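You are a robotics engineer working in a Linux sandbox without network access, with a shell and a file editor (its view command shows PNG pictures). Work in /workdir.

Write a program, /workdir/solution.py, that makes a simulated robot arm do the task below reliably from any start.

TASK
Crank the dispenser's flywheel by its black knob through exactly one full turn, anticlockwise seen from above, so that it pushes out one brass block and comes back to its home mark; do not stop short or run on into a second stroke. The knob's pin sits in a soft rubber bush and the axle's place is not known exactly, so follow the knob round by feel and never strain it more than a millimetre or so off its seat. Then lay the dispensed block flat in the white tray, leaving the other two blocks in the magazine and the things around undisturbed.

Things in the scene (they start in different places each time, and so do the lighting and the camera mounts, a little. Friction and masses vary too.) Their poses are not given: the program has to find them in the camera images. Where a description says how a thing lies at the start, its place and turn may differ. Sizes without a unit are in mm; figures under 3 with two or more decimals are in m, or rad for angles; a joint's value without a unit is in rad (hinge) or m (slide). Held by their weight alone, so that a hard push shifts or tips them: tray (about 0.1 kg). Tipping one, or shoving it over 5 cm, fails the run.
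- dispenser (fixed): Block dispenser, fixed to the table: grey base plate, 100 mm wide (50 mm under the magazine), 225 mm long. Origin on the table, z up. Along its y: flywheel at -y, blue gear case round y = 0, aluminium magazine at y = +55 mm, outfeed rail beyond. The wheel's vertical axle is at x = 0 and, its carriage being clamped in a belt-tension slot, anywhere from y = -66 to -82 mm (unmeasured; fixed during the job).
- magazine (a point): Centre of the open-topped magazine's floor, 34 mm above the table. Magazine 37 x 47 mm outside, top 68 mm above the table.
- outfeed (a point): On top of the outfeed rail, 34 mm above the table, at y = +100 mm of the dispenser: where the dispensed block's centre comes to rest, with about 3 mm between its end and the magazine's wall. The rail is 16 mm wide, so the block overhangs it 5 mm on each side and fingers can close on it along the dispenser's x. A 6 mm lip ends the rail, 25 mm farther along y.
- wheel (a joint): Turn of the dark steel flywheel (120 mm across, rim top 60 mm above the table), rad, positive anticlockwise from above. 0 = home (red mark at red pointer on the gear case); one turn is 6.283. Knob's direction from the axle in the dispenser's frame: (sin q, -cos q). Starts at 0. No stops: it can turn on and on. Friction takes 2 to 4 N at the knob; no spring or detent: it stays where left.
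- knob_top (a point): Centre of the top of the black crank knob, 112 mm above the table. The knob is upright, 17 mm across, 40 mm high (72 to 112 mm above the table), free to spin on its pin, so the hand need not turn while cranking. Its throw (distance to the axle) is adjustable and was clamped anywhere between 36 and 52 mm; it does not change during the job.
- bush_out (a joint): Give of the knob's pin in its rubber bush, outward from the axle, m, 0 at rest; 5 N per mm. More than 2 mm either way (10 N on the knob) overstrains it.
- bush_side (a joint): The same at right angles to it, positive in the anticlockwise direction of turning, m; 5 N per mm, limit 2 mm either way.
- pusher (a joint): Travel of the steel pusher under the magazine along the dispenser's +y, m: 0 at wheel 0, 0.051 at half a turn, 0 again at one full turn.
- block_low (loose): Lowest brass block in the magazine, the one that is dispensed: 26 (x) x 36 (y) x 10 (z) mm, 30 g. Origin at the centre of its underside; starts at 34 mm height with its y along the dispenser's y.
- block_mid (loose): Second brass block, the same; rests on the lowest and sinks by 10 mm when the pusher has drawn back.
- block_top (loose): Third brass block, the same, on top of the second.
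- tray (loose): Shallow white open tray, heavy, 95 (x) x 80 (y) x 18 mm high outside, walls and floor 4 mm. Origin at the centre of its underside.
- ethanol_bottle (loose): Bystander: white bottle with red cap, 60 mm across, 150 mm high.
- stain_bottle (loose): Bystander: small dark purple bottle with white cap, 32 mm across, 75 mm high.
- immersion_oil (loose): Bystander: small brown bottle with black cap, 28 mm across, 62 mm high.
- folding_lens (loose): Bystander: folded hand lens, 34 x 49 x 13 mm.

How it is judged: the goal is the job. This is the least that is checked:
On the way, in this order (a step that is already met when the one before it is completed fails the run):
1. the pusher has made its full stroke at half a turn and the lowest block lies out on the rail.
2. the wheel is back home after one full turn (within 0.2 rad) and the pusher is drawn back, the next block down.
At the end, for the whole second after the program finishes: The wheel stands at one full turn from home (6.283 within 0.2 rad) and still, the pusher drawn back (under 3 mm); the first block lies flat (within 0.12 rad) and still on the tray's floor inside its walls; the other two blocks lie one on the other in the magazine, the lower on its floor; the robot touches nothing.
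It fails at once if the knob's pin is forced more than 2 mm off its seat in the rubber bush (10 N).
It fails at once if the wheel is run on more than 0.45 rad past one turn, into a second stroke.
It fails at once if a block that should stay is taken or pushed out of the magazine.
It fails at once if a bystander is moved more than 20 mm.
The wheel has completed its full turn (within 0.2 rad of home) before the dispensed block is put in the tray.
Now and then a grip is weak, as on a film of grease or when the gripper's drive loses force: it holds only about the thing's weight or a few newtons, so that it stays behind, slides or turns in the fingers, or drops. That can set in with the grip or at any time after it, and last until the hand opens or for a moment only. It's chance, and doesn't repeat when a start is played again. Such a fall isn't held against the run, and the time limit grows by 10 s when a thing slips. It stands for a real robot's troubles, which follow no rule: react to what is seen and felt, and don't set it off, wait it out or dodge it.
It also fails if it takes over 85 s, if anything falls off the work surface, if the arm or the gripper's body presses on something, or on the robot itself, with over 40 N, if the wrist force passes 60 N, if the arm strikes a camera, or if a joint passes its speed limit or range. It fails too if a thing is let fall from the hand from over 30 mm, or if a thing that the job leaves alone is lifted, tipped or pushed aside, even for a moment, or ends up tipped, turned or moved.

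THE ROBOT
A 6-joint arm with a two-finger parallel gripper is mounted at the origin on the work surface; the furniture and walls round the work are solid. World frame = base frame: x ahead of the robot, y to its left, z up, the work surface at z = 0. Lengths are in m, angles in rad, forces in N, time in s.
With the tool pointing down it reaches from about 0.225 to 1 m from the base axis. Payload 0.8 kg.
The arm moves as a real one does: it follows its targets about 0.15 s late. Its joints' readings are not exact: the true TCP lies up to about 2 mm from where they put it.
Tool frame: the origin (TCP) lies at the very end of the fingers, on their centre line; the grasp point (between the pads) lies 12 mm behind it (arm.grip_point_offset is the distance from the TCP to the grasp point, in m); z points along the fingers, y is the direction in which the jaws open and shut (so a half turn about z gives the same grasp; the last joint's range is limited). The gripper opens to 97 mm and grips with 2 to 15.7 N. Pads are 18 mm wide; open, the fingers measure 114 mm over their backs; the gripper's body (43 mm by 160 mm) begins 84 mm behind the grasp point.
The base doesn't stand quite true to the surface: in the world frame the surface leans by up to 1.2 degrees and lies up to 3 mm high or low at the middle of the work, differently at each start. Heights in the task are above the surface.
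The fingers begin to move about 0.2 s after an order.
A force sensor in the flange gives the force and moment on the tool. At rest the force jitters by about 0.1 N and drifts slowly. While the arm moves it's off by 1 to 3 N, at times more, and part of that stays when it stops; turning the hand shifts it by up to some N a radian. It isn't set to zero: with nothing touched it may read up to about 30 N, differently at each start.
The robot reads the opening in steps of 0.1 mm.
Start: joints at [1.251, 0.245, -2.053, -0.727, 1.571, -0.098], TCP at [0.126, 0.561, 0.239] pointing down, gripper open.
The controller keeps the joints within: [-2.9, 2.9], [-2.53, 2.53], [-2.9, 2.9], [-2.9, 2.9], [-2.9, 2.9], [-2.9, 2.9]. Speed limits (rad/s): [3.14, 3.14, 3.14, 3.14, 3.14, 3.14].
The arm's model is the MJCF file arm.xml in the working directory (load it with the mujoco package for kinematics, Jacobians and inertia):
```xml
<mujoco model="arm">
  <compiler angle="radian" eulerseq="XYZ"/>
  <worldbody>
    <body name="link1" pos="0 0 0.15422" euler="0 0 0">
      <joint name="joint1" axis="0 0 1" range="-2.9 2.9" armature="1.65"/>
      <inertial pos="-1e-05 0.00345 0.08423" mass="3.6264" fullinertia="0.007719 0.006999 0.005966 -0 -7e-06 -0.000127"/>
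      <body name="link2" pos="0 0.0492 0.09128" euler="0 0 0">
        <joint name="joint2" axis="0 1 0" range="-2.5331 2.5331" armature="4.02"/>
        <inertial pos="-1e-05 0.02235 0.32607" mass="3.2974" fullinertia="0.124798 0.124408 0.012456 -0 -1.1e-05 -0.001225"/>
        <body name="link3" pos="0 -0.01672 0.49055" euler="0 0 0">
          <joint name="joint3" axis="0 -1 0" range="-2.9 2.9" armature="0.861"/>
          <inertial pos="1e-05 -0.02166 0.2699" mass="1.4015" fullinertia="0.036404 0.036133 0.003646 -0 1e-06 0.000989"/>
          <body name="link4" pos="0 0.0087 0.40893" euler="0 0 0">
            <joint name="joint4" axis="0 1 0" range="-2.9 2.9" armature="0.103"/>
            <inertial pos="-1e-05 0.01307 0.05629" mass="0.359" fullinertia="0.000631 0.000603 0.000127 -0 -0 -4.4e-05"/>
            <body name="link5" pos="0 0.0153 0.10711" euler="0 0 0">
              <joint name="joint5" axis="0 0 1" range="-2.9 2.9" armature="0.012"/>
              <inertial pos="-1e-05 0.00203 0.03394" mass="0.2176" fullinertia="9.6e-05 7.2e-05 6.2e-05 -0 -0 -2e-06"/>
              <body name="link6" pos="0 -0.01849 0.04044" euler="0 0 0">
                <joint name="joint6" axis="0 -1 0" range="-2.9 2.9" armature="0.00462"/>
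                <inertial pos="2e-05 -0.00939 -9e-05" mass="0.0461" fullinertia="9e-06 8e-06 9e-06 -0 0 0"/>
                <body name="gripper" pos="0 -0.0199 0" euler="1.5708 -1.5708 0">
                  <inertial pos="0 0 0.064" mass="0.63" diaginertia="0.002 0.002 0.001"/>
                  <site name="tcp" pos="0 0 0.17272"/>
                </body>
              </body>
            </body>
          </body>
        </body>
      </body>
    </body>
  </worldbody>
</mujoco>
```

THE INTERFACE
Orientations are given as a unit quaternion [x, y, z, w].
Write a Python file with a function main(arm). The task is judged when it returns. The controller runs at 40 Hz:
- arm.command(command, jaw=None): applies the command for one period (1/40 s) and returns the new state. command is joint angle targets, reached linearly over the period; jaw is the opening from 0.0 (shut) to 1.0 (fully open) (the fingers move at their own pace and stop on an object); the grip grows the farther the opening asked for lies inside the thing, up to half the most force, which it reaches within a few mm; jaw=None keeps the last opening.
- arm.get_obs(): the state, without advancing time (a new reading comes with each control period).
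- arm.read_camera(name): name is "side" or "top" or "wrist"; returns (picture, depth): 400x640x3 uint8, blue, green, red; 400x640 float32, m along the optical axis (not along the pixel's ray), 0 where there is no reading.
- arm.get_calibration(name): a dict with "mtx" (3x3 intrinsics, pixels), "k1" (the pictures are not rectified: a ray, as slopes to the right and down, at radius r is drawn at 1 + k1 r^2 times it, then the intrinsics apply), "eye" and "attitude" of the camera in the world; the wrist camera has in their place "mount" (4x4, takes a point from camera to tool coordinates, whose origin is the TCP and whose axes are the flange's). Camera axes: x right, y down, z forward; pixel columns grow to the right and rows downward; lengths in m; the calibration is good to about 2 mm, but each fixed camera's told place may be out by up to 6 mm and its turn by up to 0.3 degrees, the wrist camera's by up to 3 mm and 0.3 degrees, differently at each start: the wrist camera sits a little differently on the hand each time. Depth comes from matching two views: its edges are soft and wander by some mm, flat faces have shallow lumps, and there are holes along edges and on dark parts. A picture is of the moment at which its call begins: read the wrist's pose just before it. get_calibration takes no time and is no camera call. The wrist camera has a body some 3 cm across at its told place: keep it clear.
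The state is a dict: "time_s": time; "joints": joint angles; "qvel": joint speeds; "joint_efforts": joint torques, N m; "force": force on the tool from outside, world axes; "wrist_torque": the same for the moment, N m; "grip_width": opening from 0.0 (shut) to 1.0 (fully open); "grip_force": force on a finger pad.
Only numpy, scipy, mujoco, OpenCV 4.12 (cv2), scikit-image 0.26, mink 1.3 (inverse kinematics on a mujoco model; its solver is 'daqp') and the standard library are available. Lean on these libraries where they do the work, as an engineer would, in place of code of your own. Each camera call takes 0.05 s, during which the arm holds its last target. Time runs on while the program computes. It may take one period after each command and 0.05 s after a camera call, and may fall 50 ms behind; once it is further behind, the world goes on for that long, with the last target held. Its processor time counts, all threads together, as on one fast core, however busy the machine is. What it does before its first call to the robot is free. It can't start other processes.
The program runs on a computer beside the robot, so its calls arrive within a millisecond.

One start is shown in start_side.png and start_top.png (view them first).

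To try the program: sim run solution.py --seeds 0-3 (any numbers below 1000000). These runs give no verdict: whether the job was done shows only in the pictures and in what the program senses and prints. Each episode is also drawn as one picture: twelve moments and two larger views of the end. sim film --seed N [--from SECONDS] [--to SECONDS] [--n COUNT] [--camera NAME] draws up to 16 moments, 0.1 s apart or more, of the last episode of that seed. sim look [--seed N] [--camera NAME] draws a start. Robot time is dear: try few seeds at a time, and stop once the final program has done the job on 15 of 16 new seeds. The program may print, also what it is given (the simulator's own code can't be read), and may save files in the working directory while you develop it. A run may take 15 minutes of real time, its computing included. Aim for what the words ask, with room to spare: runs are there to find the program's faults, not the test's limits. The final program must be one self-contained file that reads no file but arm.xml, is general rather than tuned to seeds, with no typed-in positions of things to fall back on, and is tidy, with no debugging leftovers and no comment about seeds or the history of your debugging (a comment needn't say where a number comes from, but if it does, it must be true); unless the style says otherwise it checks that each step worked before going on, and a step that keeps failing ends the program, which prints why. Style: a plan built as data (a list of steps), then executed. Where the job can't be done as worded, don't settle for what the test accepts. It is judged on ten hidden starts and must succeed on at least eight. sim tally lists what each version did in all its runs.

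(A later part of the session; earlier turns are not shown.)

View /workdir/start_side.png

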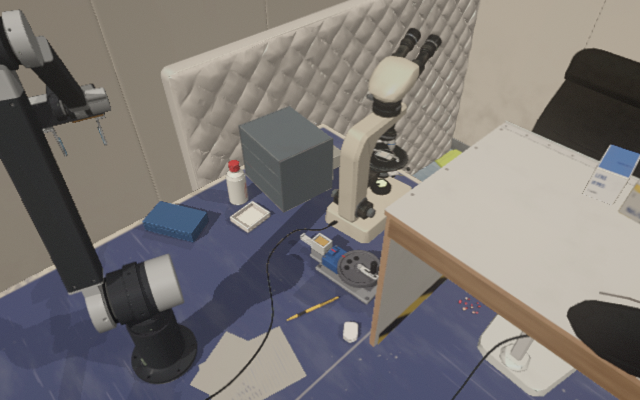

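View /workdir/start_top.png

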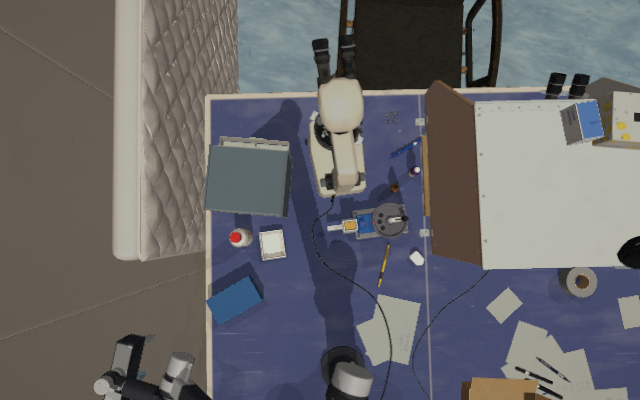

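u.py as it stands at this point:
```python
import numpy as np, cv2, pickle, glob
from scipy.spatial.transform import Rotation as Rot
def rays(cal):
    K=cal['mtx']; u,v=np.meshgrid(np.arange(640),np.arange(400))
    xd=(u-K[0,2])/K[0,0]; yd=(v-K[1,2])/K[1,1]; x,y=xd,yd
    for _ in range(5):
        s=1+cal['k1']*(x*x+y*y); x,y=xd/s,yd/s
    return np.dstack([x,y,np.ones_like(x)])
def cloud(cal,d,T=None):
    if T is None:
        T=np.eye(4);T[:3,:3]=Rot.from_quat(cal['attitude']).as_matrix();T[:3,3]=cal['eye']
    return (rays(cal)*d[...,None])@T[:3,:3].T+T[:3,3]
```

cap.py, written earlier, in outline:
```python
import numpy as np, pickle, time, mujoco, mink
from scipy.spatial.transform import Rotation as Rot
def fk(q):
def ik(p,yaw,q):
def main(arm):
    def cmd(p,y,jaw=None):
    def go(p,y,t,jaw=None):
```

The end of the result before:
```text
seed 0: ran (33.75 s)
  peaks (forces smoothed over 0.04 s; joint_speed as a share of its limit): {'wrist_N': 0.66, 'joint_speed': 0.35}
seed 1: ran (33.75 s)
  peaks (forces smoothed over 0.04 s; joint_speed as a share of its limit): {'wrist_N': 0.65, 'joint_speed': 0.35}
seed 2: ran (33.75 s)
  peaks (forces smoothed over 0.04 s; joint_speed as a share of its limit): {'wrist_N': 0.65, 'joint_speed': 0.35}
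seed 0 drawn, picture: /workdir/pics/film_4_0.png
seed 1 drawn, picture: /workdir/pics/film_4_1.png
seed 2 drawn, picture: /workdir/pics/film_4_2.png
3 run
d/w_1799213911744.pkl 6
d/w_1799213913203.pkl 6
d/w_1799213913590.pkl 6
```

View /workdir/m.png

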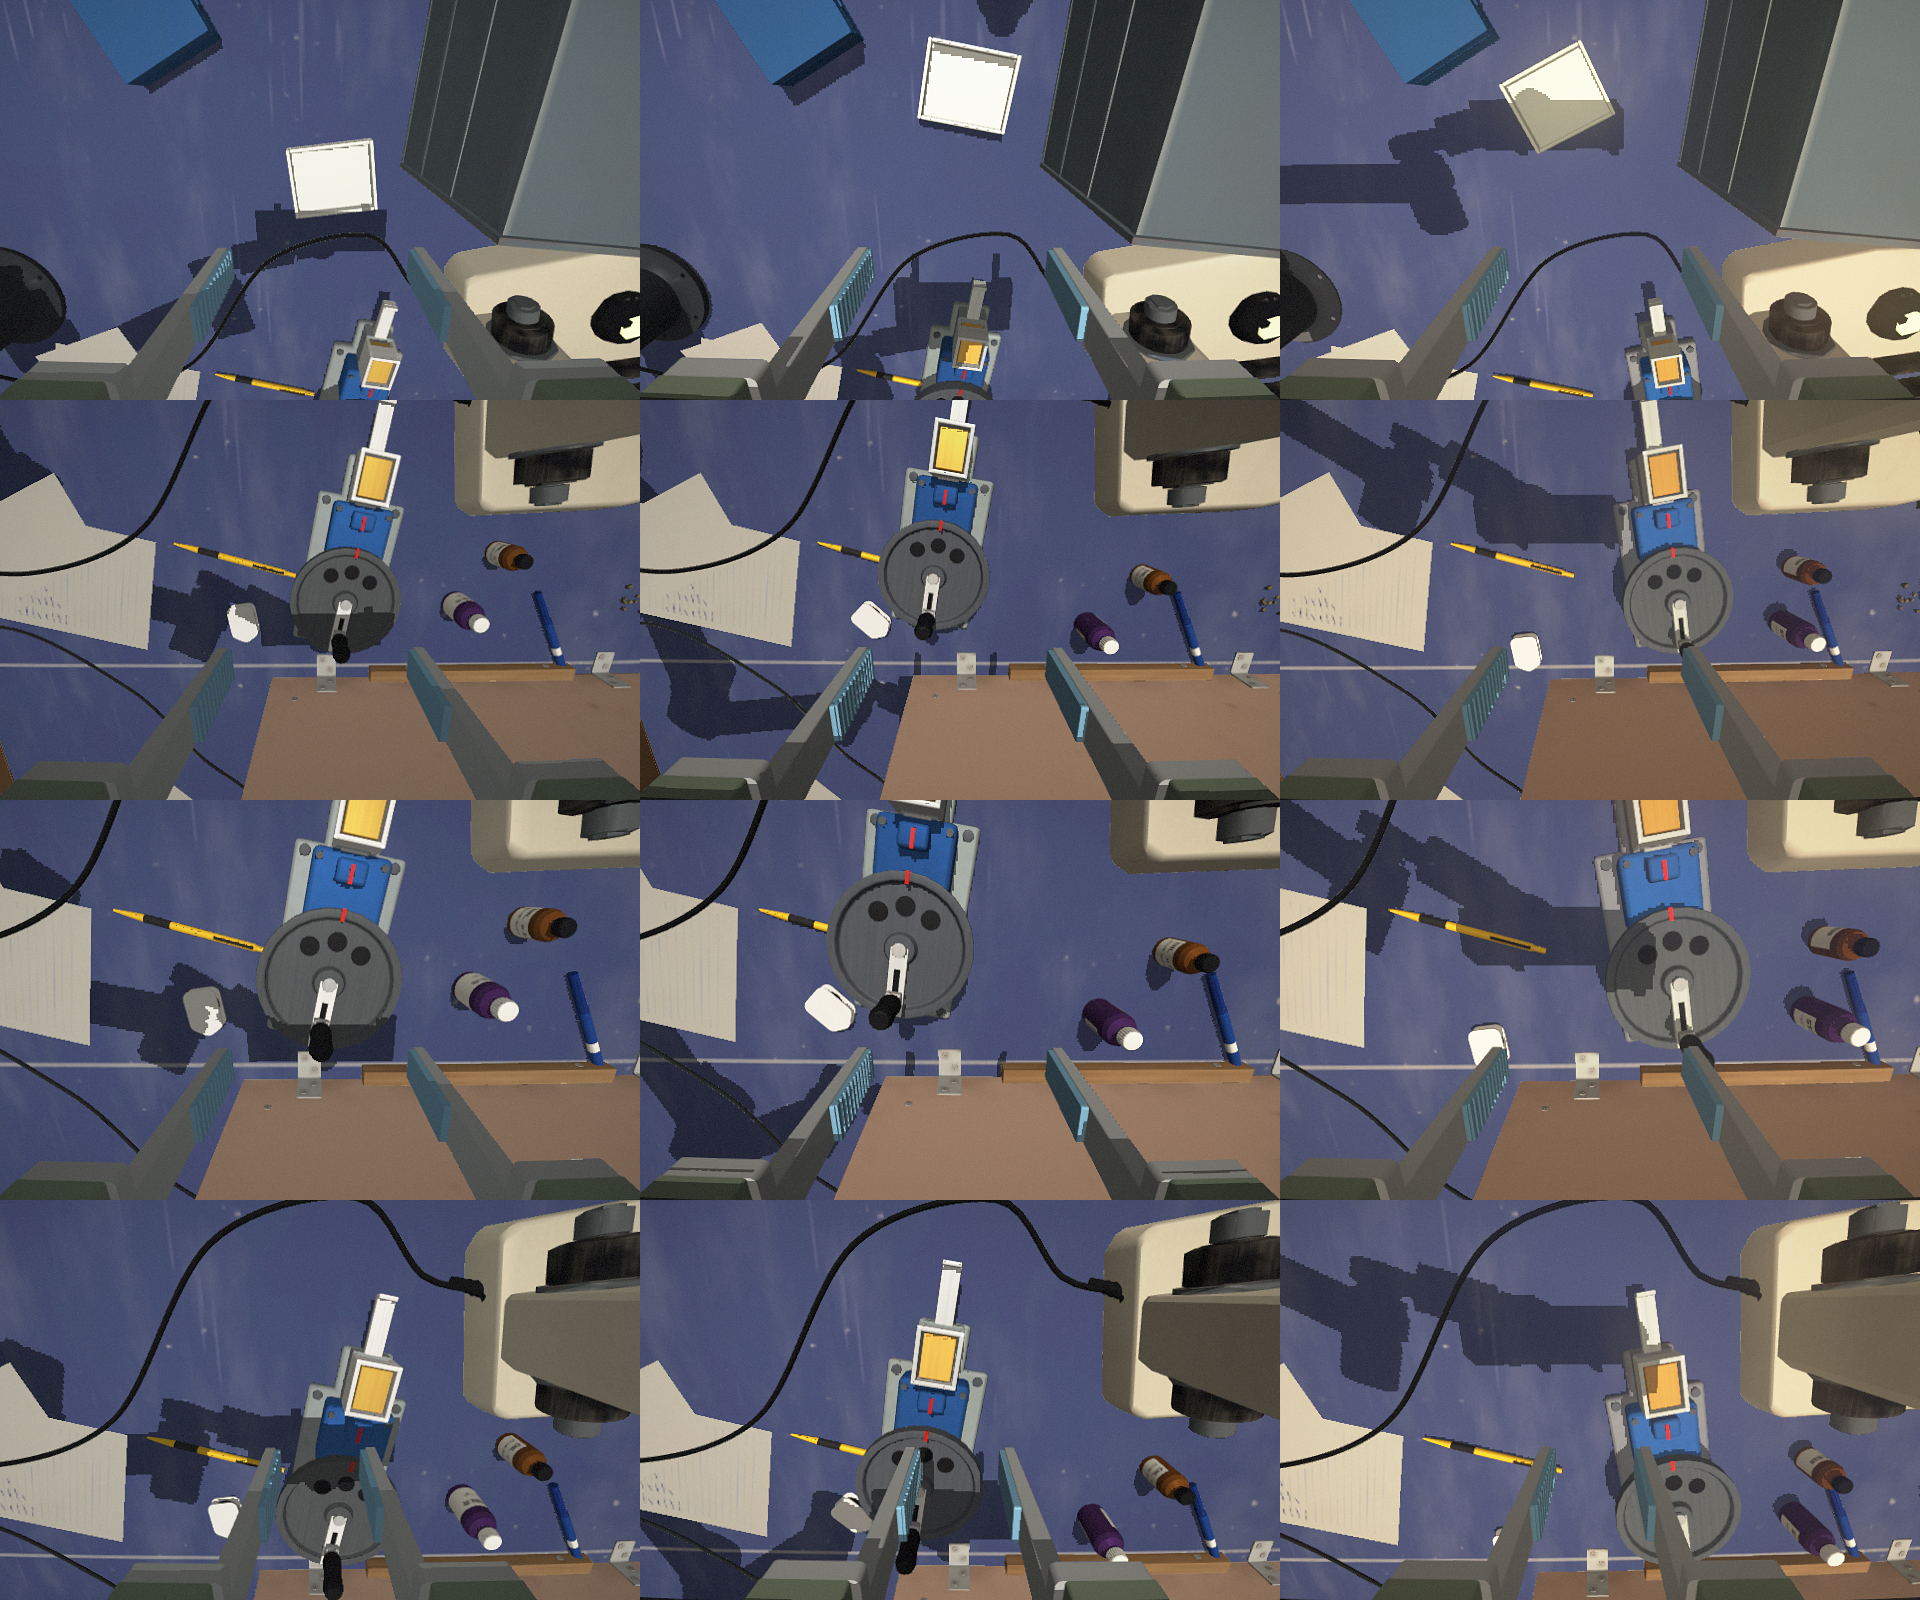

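```bash
cd /workdir; cat >> u.py <<'E'
np.set_printoptions(linewidth=220,precision=4,suppress=True)
def plot(series,w=1200,h=200):
    out=[]
    for name,Y in series:
        Y=np.asarray(Y,float).reshape(len(Y),-1);im=np.full((h,w,3),255,np.uint8);lo,hi=np.nanmin(Y),np.nanmax(Y)+1e-9
        f=lambda y:h-10-(y-lo)/(hi-lo)*(h-25)
        if lo<0<hi:cv2.line(im,(0,int(f(0))),(w,int(f(0))),(180,180,180))
        for t in range(0,len(Y),200):cv2.line(im,(int(t*w/len(Y)),0),(int(t*w/len(Y)),h),(225,225,225))
        for k in range(Y.shape[1]):
            cv2.polylines(im,[np.c_[np.arange(len(Y))*w/len(Y),f(Y[:,k])].astype(np.int32)],False,[(0,0,255),(0,160,0),(255,0,0),(0,0,0),(200,0,200),(0,170,220)][k])
        cv2.putText(im,'%s [%.3f, %.3f]'%(name,lo,hi),(5,12),0,.45,(0,0,0));cv2.line(im,(0,h-1),(w,h-1),(0,0,0));out.append(im)
    return np.vstack(out)
E
python -c "
from u import *
from cap import fk
R=[];S=[]
for f in sorted(glob.glob('d/w_*')):
  D=pickle.load(open(f,'rb'));cal=D['wrist_cal'];print(cal['mount'][:3].ravel())
  T,im,d,o=D['views'][2];P=cloud(cal,d,T@cal['mount'])
  z=P[...,2].copy();z[d==0]=-1
  s=np.s_[0:290,220:440]
  R.append(np.vstack([cv2.resize(im[s],None,fx=2.8,fy=2.8,interpolation=cv2.INTER_CUBIC),cv2.resize(cv2.applyColorMap(np.clip((z[s]+.01)/.13*255,0,255).astype(np.uint8),cv2.COLORMAP_TURBO),None,fx=2.8,fy=2.8,interpolation=0)]))
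  L=D['log'];F=np.array([l[0]['force'] for l in L]);M=np.array([l[0]['wrist_torque'] for l in L]);p=np.array([fk(l[0]['joints'])[:3,3] for l in L]);c=np.array([l[2] for l in L])
  k=D['c0'];S+=[('F',F-F[k-1]),('M/.17',(M-M[k-1])/.17),('err lag6',(p[k:]-c[k-6:-6])*1e3)]
  print([l[0]['grip_width'] for l in L[k-75:k-50]])
  print(np.array([l[0]['joints']-l[1] for l in L[k-20:k]]).mean(0),np.array([l[0]['joints'] for l in L[k-10:k]]).std(0))
cv2.imwrite('m.png',np.hstack(R));cv2.imwrite('m2.png',plot(S,h=160))"
```

View /workdir/m.png

View /workdir/m2.png

```text
[ 0.0019 -0.9542 -0.2991  0.0819  1.      0.0022 -0.0005  0.0018  0.0011 -0.2991  0.9542 -0.1531]
[0.4501864125932062, 0.4501864125932062, 0.4501864125932062, 0.4501864125932062, 0.4501864125932062, 0.4501864125932062, 0.4501864125932062, 0.4501864125932062, 0.4501864125932062, 0.4501864125932062, 0.4501864125932062, 0.4387531068765534, 0.41731565865782927, 0.3873032311516156, 0.35586164043082014, 0.32013256006628, 0.28440347970173985, 0.25010356255178123, 0.23009527754763873, 0.21723280861640426, 0.21008699254349625, 0.20579950289975144, 0.2029411764705882, 0.20151201325600662, 0.20151201325600662]
[ 0.0005 -0.0005 -0.0006 -0.0002  0.      0.0003] [0.0001 0.0001 0.0001 0.     0.     0.    ]
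[ 0.0019 -0.9542 -0.2991  0.0819  1.      0.0022 -0.0005  0.0018  0.0011 -0.2991  0.9542 -0.1531]
[0.4501864125932062, 0.4501864125932062, 0.4501864125932062, 0.4501864125932062, 0.4501864125932062, 0.4501864125932062, 0.4501864125932062, 0.4501864125932062, 0.4501864125932062, 0.4501864125932062, 0.4501864125932062, 0.4387531068765534, 0.41731565865782927, 0.3873032311516156, 0.35586164043082014, 0.32013256006628, 0.28440347970173985, 0.25010356255178123, 0.23009527754763873, 0.21723280861640426, 0.21008699254349625, 0.20579950289975144, 0.2029411764705882, 0.20151201325600662, 0.20151201325600662]
[ 0.0005 -0.0005 -0.0006 -0.0002  0.      0.0003] [0.0001 0.0001 0.0001 0.     0.     0.    ]
[ 0.0019 -0.9542 -0.2991  0.0819  1.      0.0022 -0.0005  0.0018  0.0011 -0.2991  0.9542 -0.1531]
[0.4501864125932062, 0.4501864125932062, 0.4501864125932062, 0.4501864125932062, 0.4501864125932062, 0.4501864125932062, 0.4501864125932062, 0.4501864125932062, 0.4501864125932062, 0.4501864125932062, 0.4501864125932062, 0.4387531068765534, 0.41731565865782927, 0.3873032311516156, 0.35586164043082014, 0.32013256006628, 0.28440347970173985, 0.25010356255178123, 0.23009527754763873, 0.21723280861640426, 0.21008699254349625, 0.20579950289975144, 0.2029411764705882, 0.20151201325600662, 0.20151201325600662]
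[ 0.0005 -0.0005 -0.0006 -0.0002 -0.      0.0003] [0.0001 0.0001 0.0001 0.     0.     0.    ]
```

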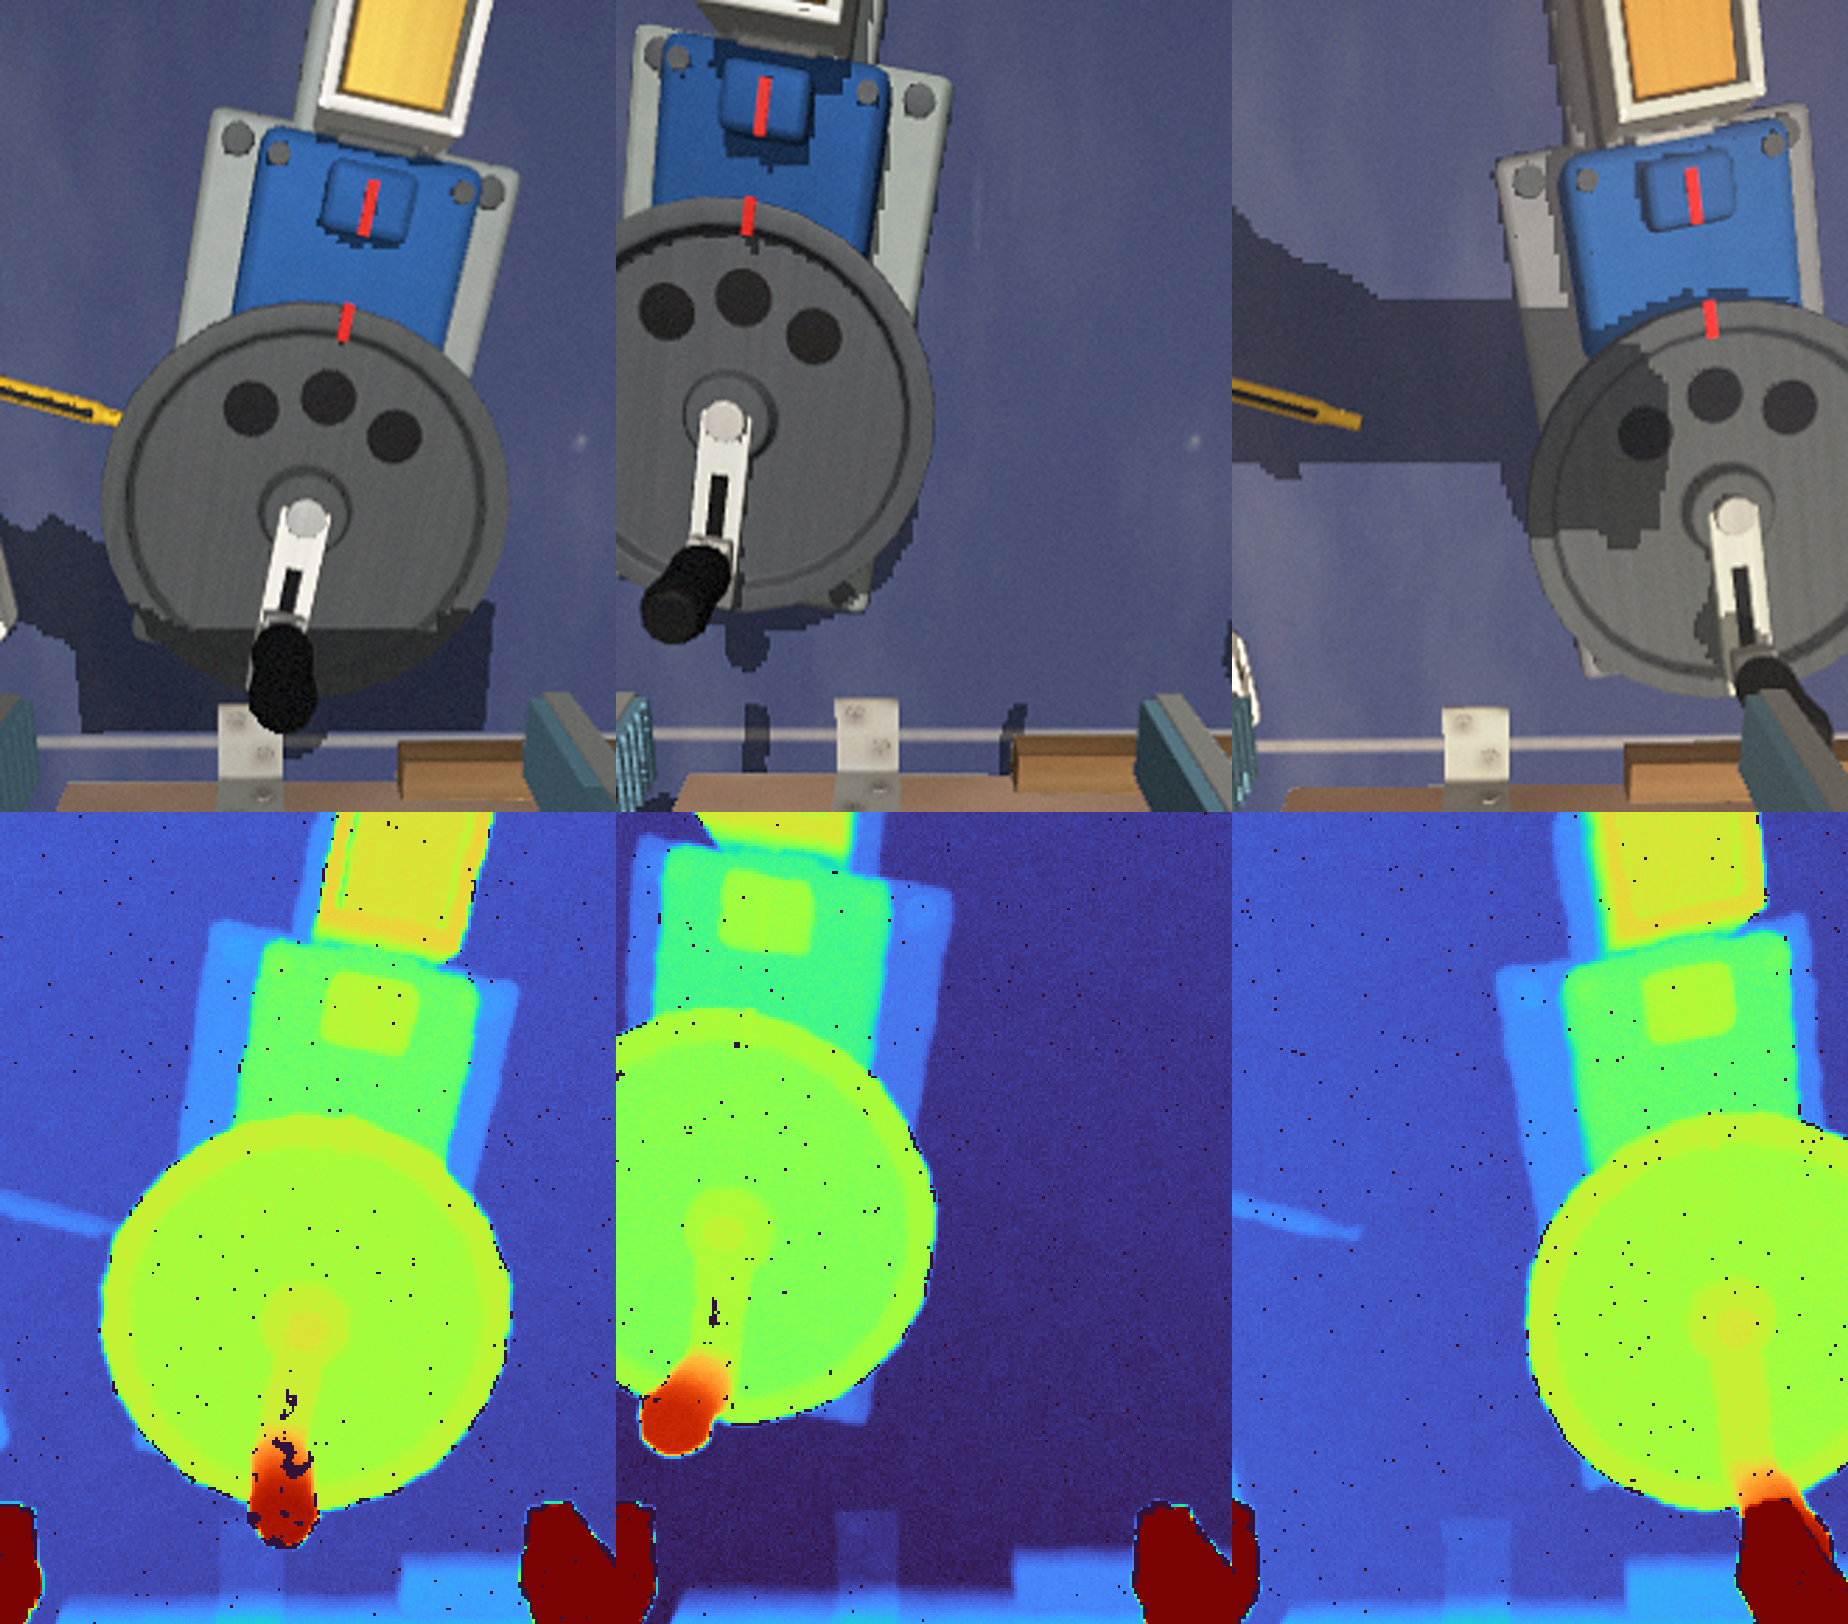

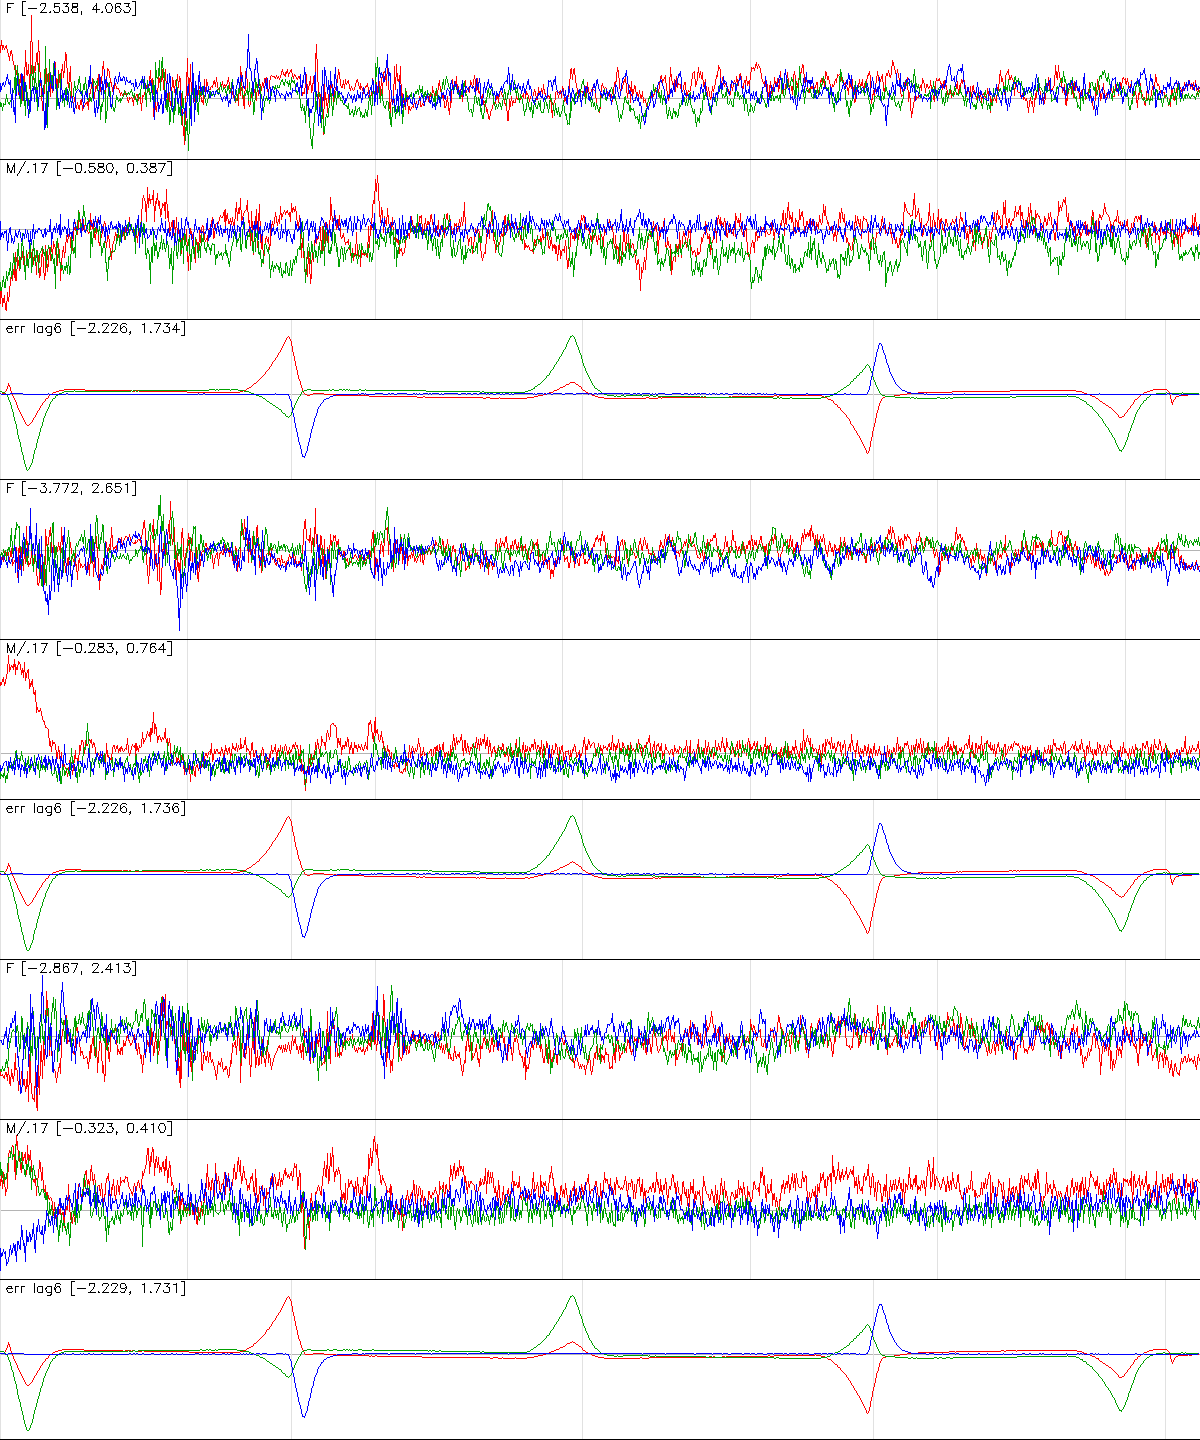

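```bash
cd /workdir; python -c "
from u import *
from cap import fk,m,d
import mujoco
f=sorted(glob.glob('d/w_*'))[0];D=pickle.load(open(f,'rb'));L=D['log'];k=D['c0']
q=np.array([l[0]['joints'] for l in L]);c=np.array([l[1] for l in L]);e=np.array([l[0]['joint_efforts'] for l in L]);v=np.array([l[0]['qvel'] for l in L])
G=[]
for x in q:
  d.qpos[:]=x;mujoco.mj_forward(m,d);G.append(d.qfrc_bias.copy())
G=np.array(G)
S=[('err lag6 mrad',(q[k:]-c[k-6:-6])*1e3),('v',v[k:]),('vc',np.diff(c,axis=0)[k-1:]*40),('eff',(e-G)[k:]),('all err',(q[6:k]-c[:k-6])*1e3),('eff',(e-G)[6:k]),('v',v[6:k])]
cv2.imwrite('m2.png',plot(S,h=220))
print(np.c_[(q[k:]-c[k-6:-6])[350:420:2,0]*1e3,v[k+350:k+420:2,0],(e-G)[k+350:k+420:2,0]])
"
```

View /workdir/m2.png

```text
[[-0.0111  0.0017  4.4873]
 [-0.0123  0.0006  4.4804]
 [-0.0216 -0.0003  4.504 ]
 [-0.026  -0.0005  4.4941]
 [-0.0267  0.0002  4.4456]
 [-0.      0.0004  4.3395]
 [ 0.043  -0.0001  4.2066]
 [ 0.1191  0.0002  4.0407]
 [ 0.2125  0.0011  3.8317]
 [ 0.3347  0.0002  3.548 ]
 [ 0.4702  0.0001  3.24  ]
 [ 0.6394  0.      2.8432]
 [ 0.8254  0.0002  2.3797]
 [ 1.0332  0.0007  1.8414]
 [ 1.2652  0.0002  1.2219]
 [ 1.5236 -0.0006  0.535 ]
 [ 1.7884  0.0003 -0.2928]
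 [ 2.1011  0.0002 -1.1534]
 [ 2.4246  0.0005 -2.1643]
 [ 2.7771  0.0001 -3.2382]
 [ 3.1447 -0.0006 -4.4694]
 [ 3.5528 -0.0001 -5.8147]
 [ 3.5316 -0.0139 -5.0981]
 [ 3.1082 -0.0191 -4.9591]
 [ 2.575  -0.021  -4.8812]
 [ 2.0228 -0.0205 -4.8487]
 [ 1.5018 -0.0209 -4.8132]
 [ 1.0639 -0.0188 -4.7684]
 [ 0.6881 -0.0182 -4.8032]
 [ 0.4002 -0.0173 -4.8211]
 [ 0.1855 -0.0157 -4.8276]
 [ 0.0355 -0.0163 -4.8111]
 [-0.0777 -0.0153 -4.8171]
 [-0.1456 -0.0149 -4.8358]
 [-0.184  -0.0146 -4.8461]]
```

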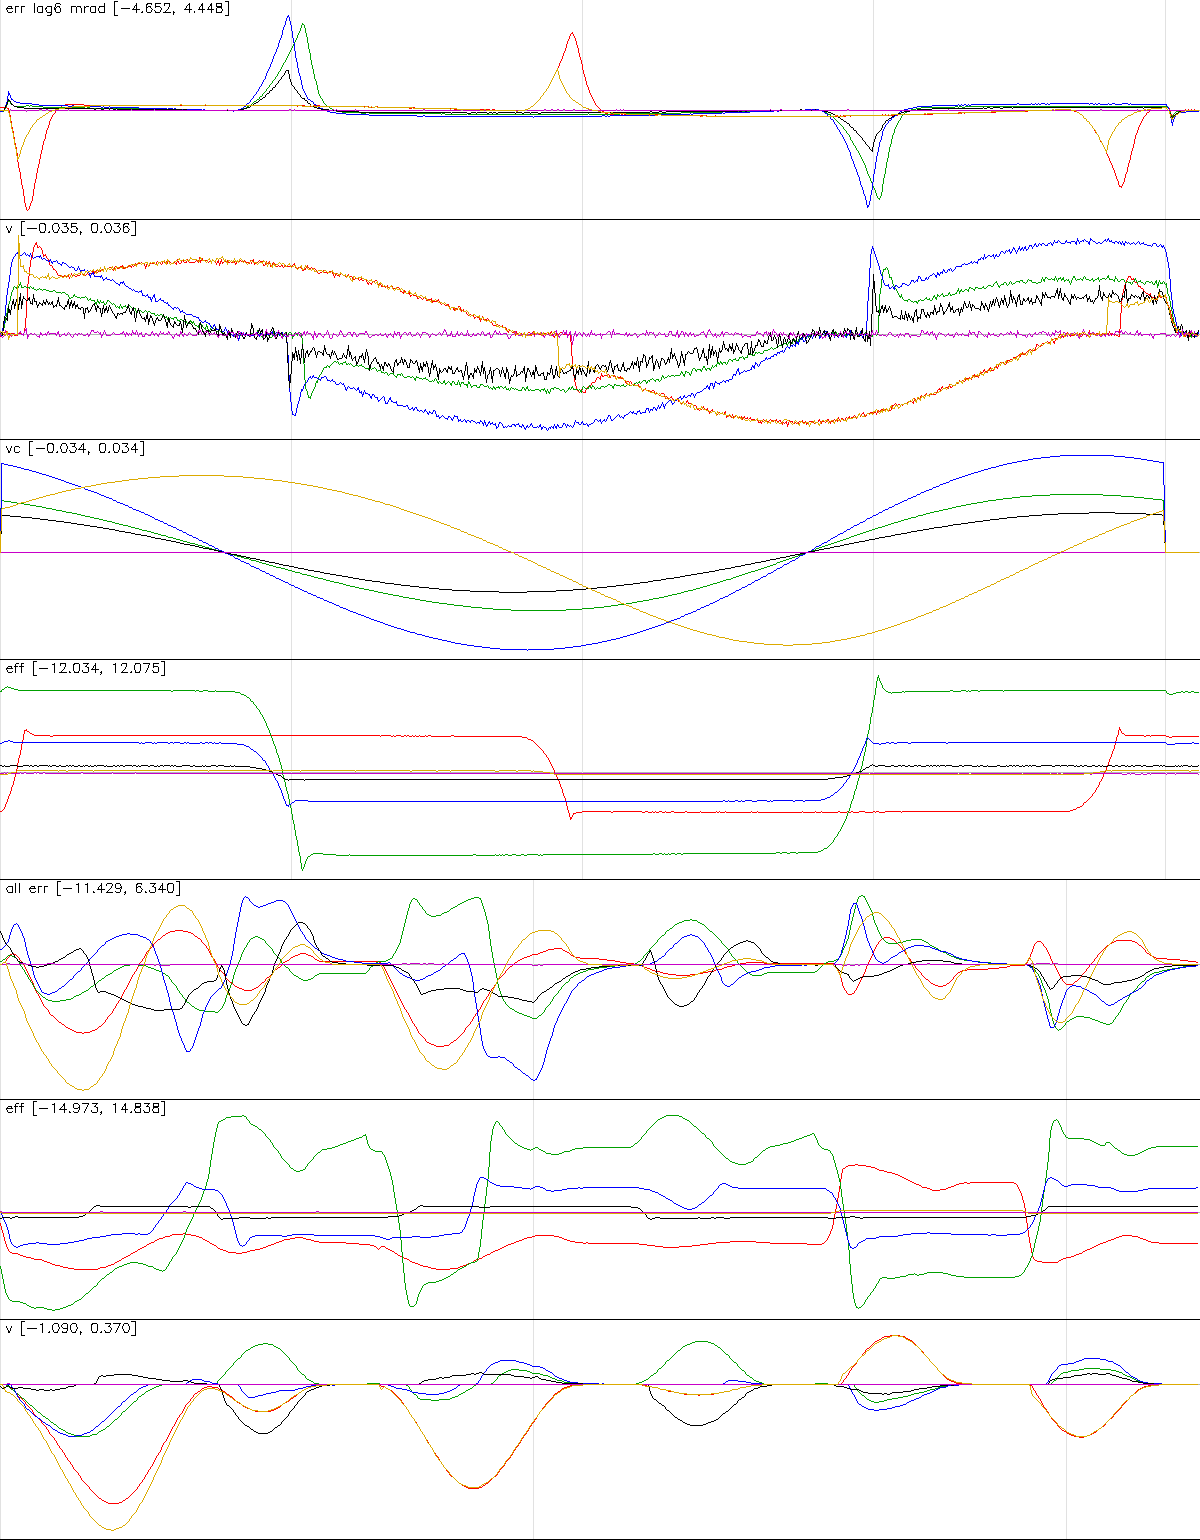

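```bash
cd /workdir; cat > idn.py <<'E'
from u import *
from cap import fk,m,d
import mujoco
from scipy.signal import lfilter
from scipy.optimize import least_squares
f=sorted(glob.glob('d/w_*'))[0];D=pickle.load(open(f,'rb'));L=D['log'];k=D['c0']
q=np.array([l[0]['joints'] for l in L]);c=np.array([l[1] for l in L]);e=np.array([l[0]['joint_efforts'] for l in L]);v=np.array([l[0]['qvel'] for l in L]);t=np.array([l[0]['time_s'] for l in L])
G=[]
for x in q:
  d.qpos[:]=x;mujoco.mj_forward(m,d);G.append(d.qfrc_bias.copy())
e=e-np.array(G)
print(np.unique(np.round(np.diff(t),3)))
s=slice(k-10,k+815);dt=.001
tt=np.arange(t[k-60],t[-1],dt)
for j in (0,1,2,3,5):
  for order in (1,2):
    def res(x,full=False):
        r=np.interp(tt-x[0],t,c[:,j]);a=np.exp(-dt/abs(x[1]))
        for _ in range(order): r=lfilter([1-a],[1,-a],r-r[0])+r[0]
        qq=np.interp(tt,t,q[:,j]);I=np.cumsum(r-qq)*dt
        S=lambda y:np.interp(t[s],tt,y)
        A=np.c_[S(r-qq),S(I),S(np.gradient(r,dt)),-v[s,j],np.ones(len(t[s])),t[s]-t[k]]
        w=np.linalg.lstsq(A,e[s,j],rcond=None)[0]
        return (w,) if full else A@w-e[s,j]
    o=least_squares(res,[.07,.08/order],x_scale=.01,diff_step=1e-3);w=res(o.x,True)[0]
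    print(j,order,o.x,w,'rms',o.fun.std(),'fric',np.median(abs(e[s,j])), np.percentile(e[s,j],[20,80]))
E
python idn.py
```

```text
[0.025 0.075]
0 1 [0.0436 0.0979] [1167.4068 4685.4544  103.8017  108.0949   14.3206   -0.001 ] rms 0.056700687556751006 fric 4.596721953097833 [-4.8579  4.5775]
0 2 [-0.0425  0.0922] [1165.403  4709.7667   85.6912  108.1588   30.2474    0.0008] rms 0.06521726162026197 fric 4.596721953097833 [-4.8579  4.5775]
1 1 [0.0455 0.0957] [2000.4368 8091.5648  139.6676  145.1479  -32.9477    0.0003] rms 0.08254105399635242 fric 10.124123956617618 [-10.1513  10.1439]
1 2 [0.0196 0.061 ] [2000.4383 8088.1961  146.8566  145.0526  -33.9978   -0.0005] rms 0.08117094755336132 fric 10.124123956617618 [-10.1513  10.1439]
2 1 [ 0.1412 -0.    ] [ 731.8145 2973.4917   42.8922   31.2307   -9.4644   -0.0029] rms 0.07553612112227392 fric 3.591544136834835 [-3.5615  3.7017]
2 2 [0.1407 0.0006] [ 731.8152 2973.4902   42.891    31.2307   -9.4645   -0.0029] rms 0.07553613144759098 fric 3.591544136834835 [-3.5615  3.7017]
3 1 [0.0455 0.096 ] [ 395.1043 1588.8479    1.5721    2.5484   -2.4302   -0.    ] rms 0.013923299422965715 fric 0.8374311616071979 [-0.8596  0.8269]
3 2 [0.0147 0.0636] [ 395.1216 1587.5798    2.5113    2.5291   -2.5878   -0.    ] rms 0.013810542192499347 fric 0.8374311616071979 [-0.8596  0.8269]
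5 1 [ 0.2613 -0.1153] [134.588   -2.065   32.4793  -9.1644   0.0727   0.0019] rms 0.08233184189521447 fric 0.2285605901788764 [-0.2306  0.2333]
5 2 [ 0.2341 -0.0706] [138.2654  -2.1208  32.6526  -9.6371   0.0706   0.0022] rms 0.08230091214729363 fric 0.2285605901788764 [-0.2306  0.2333]
```

```bash
cd /workdir; for s in 6 7 8 9 10 11 12 13 14 15 16 17; do sim look --seed $s --camera top >/dev/null; done; python -c "
from u import *
from scipy.optimize import least_squares
fs=sorted(glob.glob('pics/look_*'),key=lambda s:int(s[10:-4]))[-12:]
I=[cv2.resize(cv2.imread(f)[150:290,200:450],None,fx=2,fy=2,interpolation=cv2.INTER_CUBIC) for f in fs]
cv2.imwrite('m.png',np.vstack([np.hstack(I[i:i+3]) for i in range(0,12,3)]))
R=[]
for f in sorted(glob.glob('d/w_*')):
  D=pickle.load(open(f,'rb'));cal=D['wrist_cal'];A=[]
  for T,im,d,o in D['views'][:5]:
    P=cloud(cal,d,T@cal['mount']);g=cv2.dilate(d,np.ones((3,3)))-cv2.erode(d,np.ones((3,3)))
    ok=(d>0)&(g<.012);Q=P[ok];A.append(Q)
    B=Q[(abs(Q[:,2])<.015)&(Q[:,1]>-.3)][::20];k=np.ones(len(B),bool);X=np.c_[B[:,:2]-[.45,-.1],np.ones(len(B))]
    for th in (.005,.003,.002,.0015,.0015): w=np.linalg.lstsq(X[k],B[k,2],rcond=None)[0];k=abs(X@w-B[:,2])<th
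    print('plane',w,(X@w-B[:,2])[k].std(),k.mean())
  Q=np.vstack(A);Q=Q[(Q[:,0]>.545)&(abs(Q[:,1])<.12)]
  print([(z,np.percentile(Q[abs(Q[:,2]-z)<.01,0],.5).round(3),np.percentile(Q[(abs(Q[:,2]-z)<.01)&(Q[:,0]<.6),1],[1,99]) if ((abs(Q[:,2]-z)<.01)&(Q[:,0]<.6)).any() else 0) for z in (.03,.08,.12,.16,.2,.24) if (abs(Q[:,2]-z)<.01).any()])
  T,im,d,o=D['views'][3];P=cloud(cal,d,cal['mount']);k=(d>0)&(P[...,2]<.01);Q=P[k];C=im[k]
  V=np.full((500,1200,3),255,np.uint8)
  for ax,off in ((1,350),(0,900)):
    V[np.clip(450+Q[:,2]*4000,0,499).astype(int),np.clip(off+Q[:,ax]*4000,0,1199).astype(int)]=C
    for x in range(-80,81,10):cv2.line(V,(off+4*x,440),(off+4*x,460),(0,0,255))
  cv2.line(V,(0,450),(1200,450),(0,0,255));R.append(V)
cv2.imwrite('m2.png',np.vstack(R))
"
```

View /workdir/m.png

View /workdir/m2.png

```text
plane [-0.0091  0.0099  0.0019] 0.0006757548412278156 0.8636696441645921
plane [-0.0095  0.0102  0.0019] 0.0007281956262345947 0.8396407953816549
plane [-0.0092  0.0109  0.0022] 0.000694496561223975 0.8518277822908205
plane [-0.0096  0.0096  0.002 ] 0.0006880534566742717 0.8829117986904609
plane [-0.0089  0.011   0.0021] 0.0006949367501532251 0.8431210821511053
[(0.03, np.float64(0.553), array([-0.0857,  0.0636])), (0.08, np.float64(0.588), array([-0.0433,  0.0089])), (0.12, np.float64(0.589), array([-0.0439,  0.0347])), (0.16, np.float64(0.588), array([-0.0439,  0.0085])), (0.2, np.float64(0.591), array([-0.0457, -0.0335]))]
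plane [ 0.0015  0.0136 -0.0041] 0.0006676429225220074 0.8476752767527675
plane [ 0.001   0.0145 -0.0039] 0.0007254335449447376 0.8273981392364453
plane [ 0.0013  0.015  -0.0036] 0.0006934096973180897 0.8409603609410248
plane [ 0.0008  0.0136 -0.0038] 0.0006918695273691331 0.8672006200749257
plane [ 0.0014  0.0153 -0.0035] 0.000691392147916629 0.8428501708150318
[(0.03, np.float64(0.553), array([-0.0849,  0.0619])), (0.08, np.float64(0.588), array([-0.0445,  0.0259])), (0.12, np.float64(0.588), array([-0.0452,  0.0095])), (0.16, np.float64(0.588), array([-0.0458,  0.007 ])), (0.2, np.float64(0.591), array([-0.0471, -0.0338]))]
plane [-0.0224 -0.0029  0.0016] 0.0006648781481601811 0.8666764447051921
plane [-0.0227 -0.0021  0.0013] 0.000731131569356074 0.8311897106109325
plane [-0.0221 -0.0015  0.0017] 0.0006840032721935579 0.8515637660022687
plane [-0.0227 -0.0025  0.0016] 0.0006808652004695711 0.8780302068790455
plane [-0.0221 -0.0012  0.0017] 0.0006857152914913091 0.8476412735455909
[(0.03, np.float64(0.553), array([-0.0869,  0.0639])), (0.08, np.float64(0.586), array([-0.0427,  0.0319])), (0.12, np.float64(0.588), array([-0.0425,  0.0152])), (0.16, np.float64(0.588), array([-0.0414,  0.0105])), (0.2, np.float64(0.592), array([-0.0418, -0.0333]))]
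```

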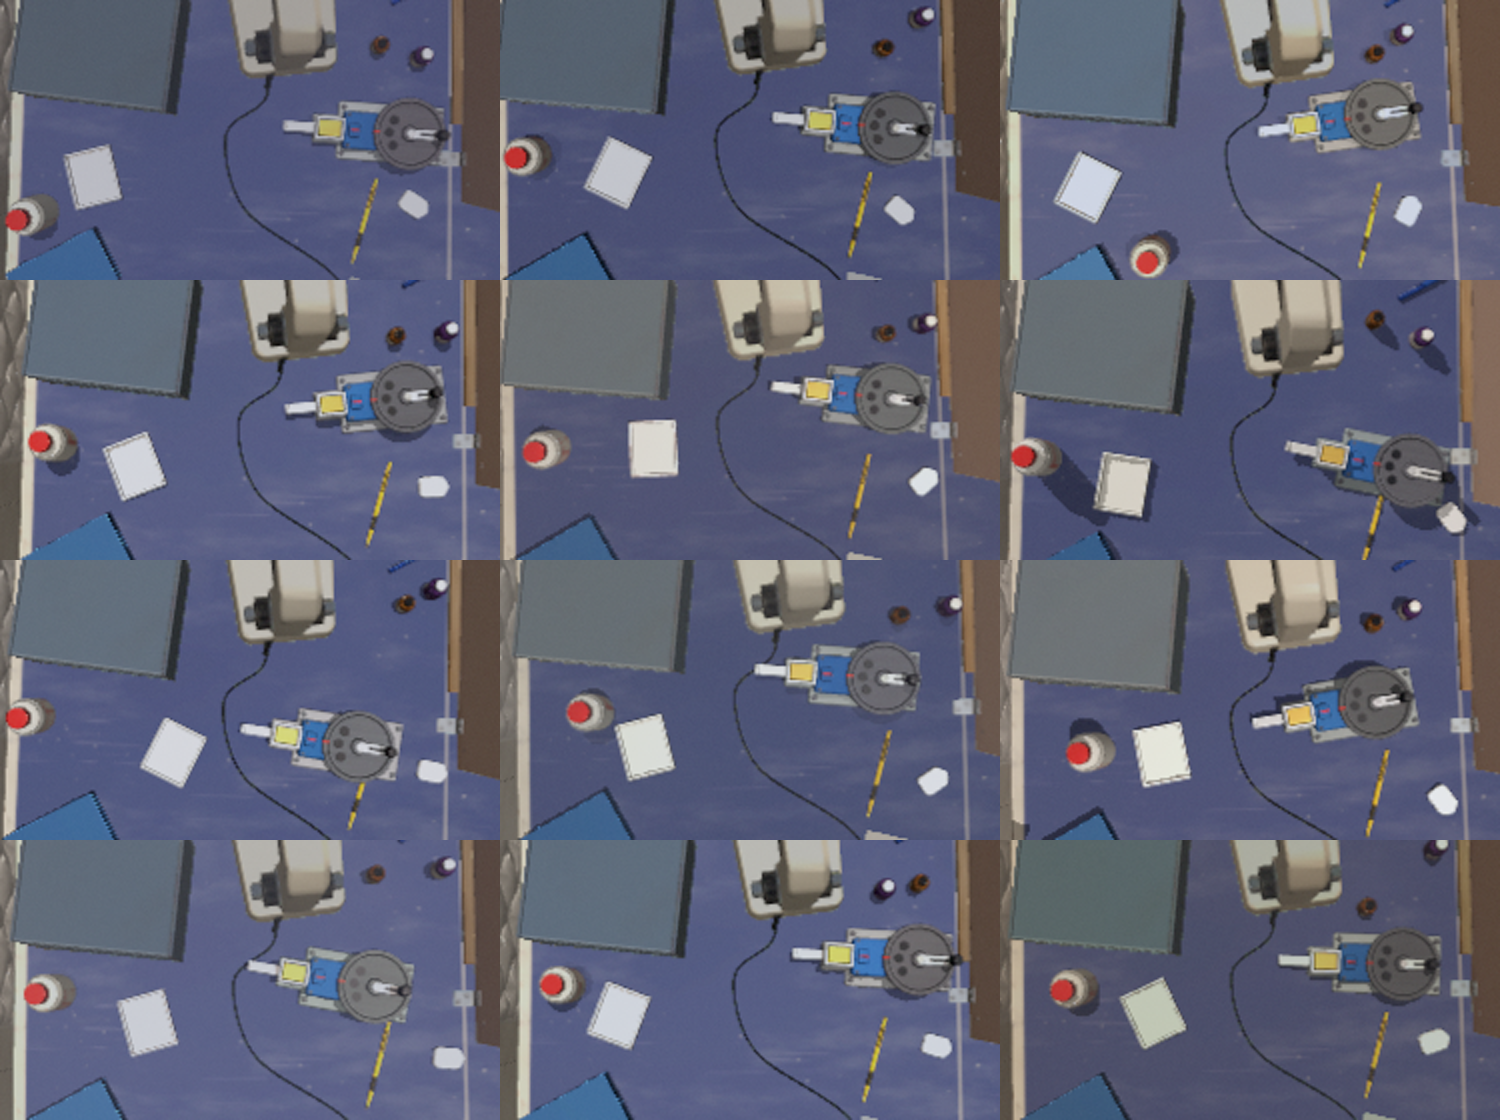

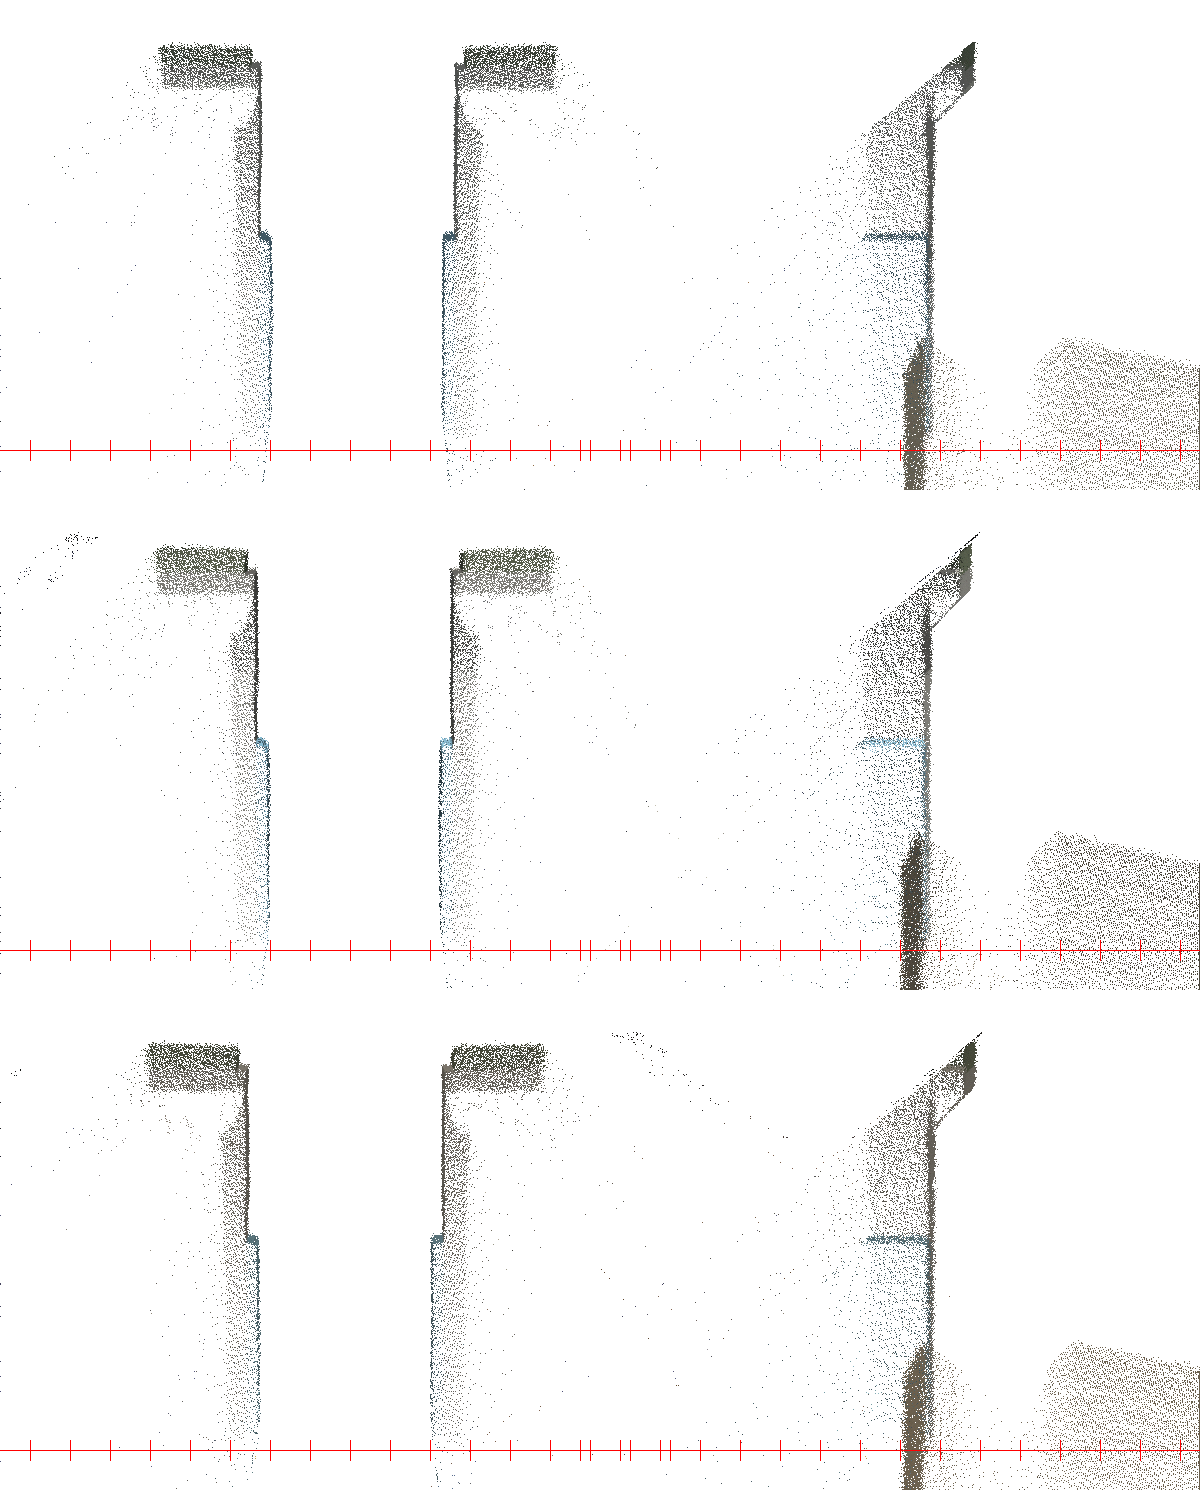

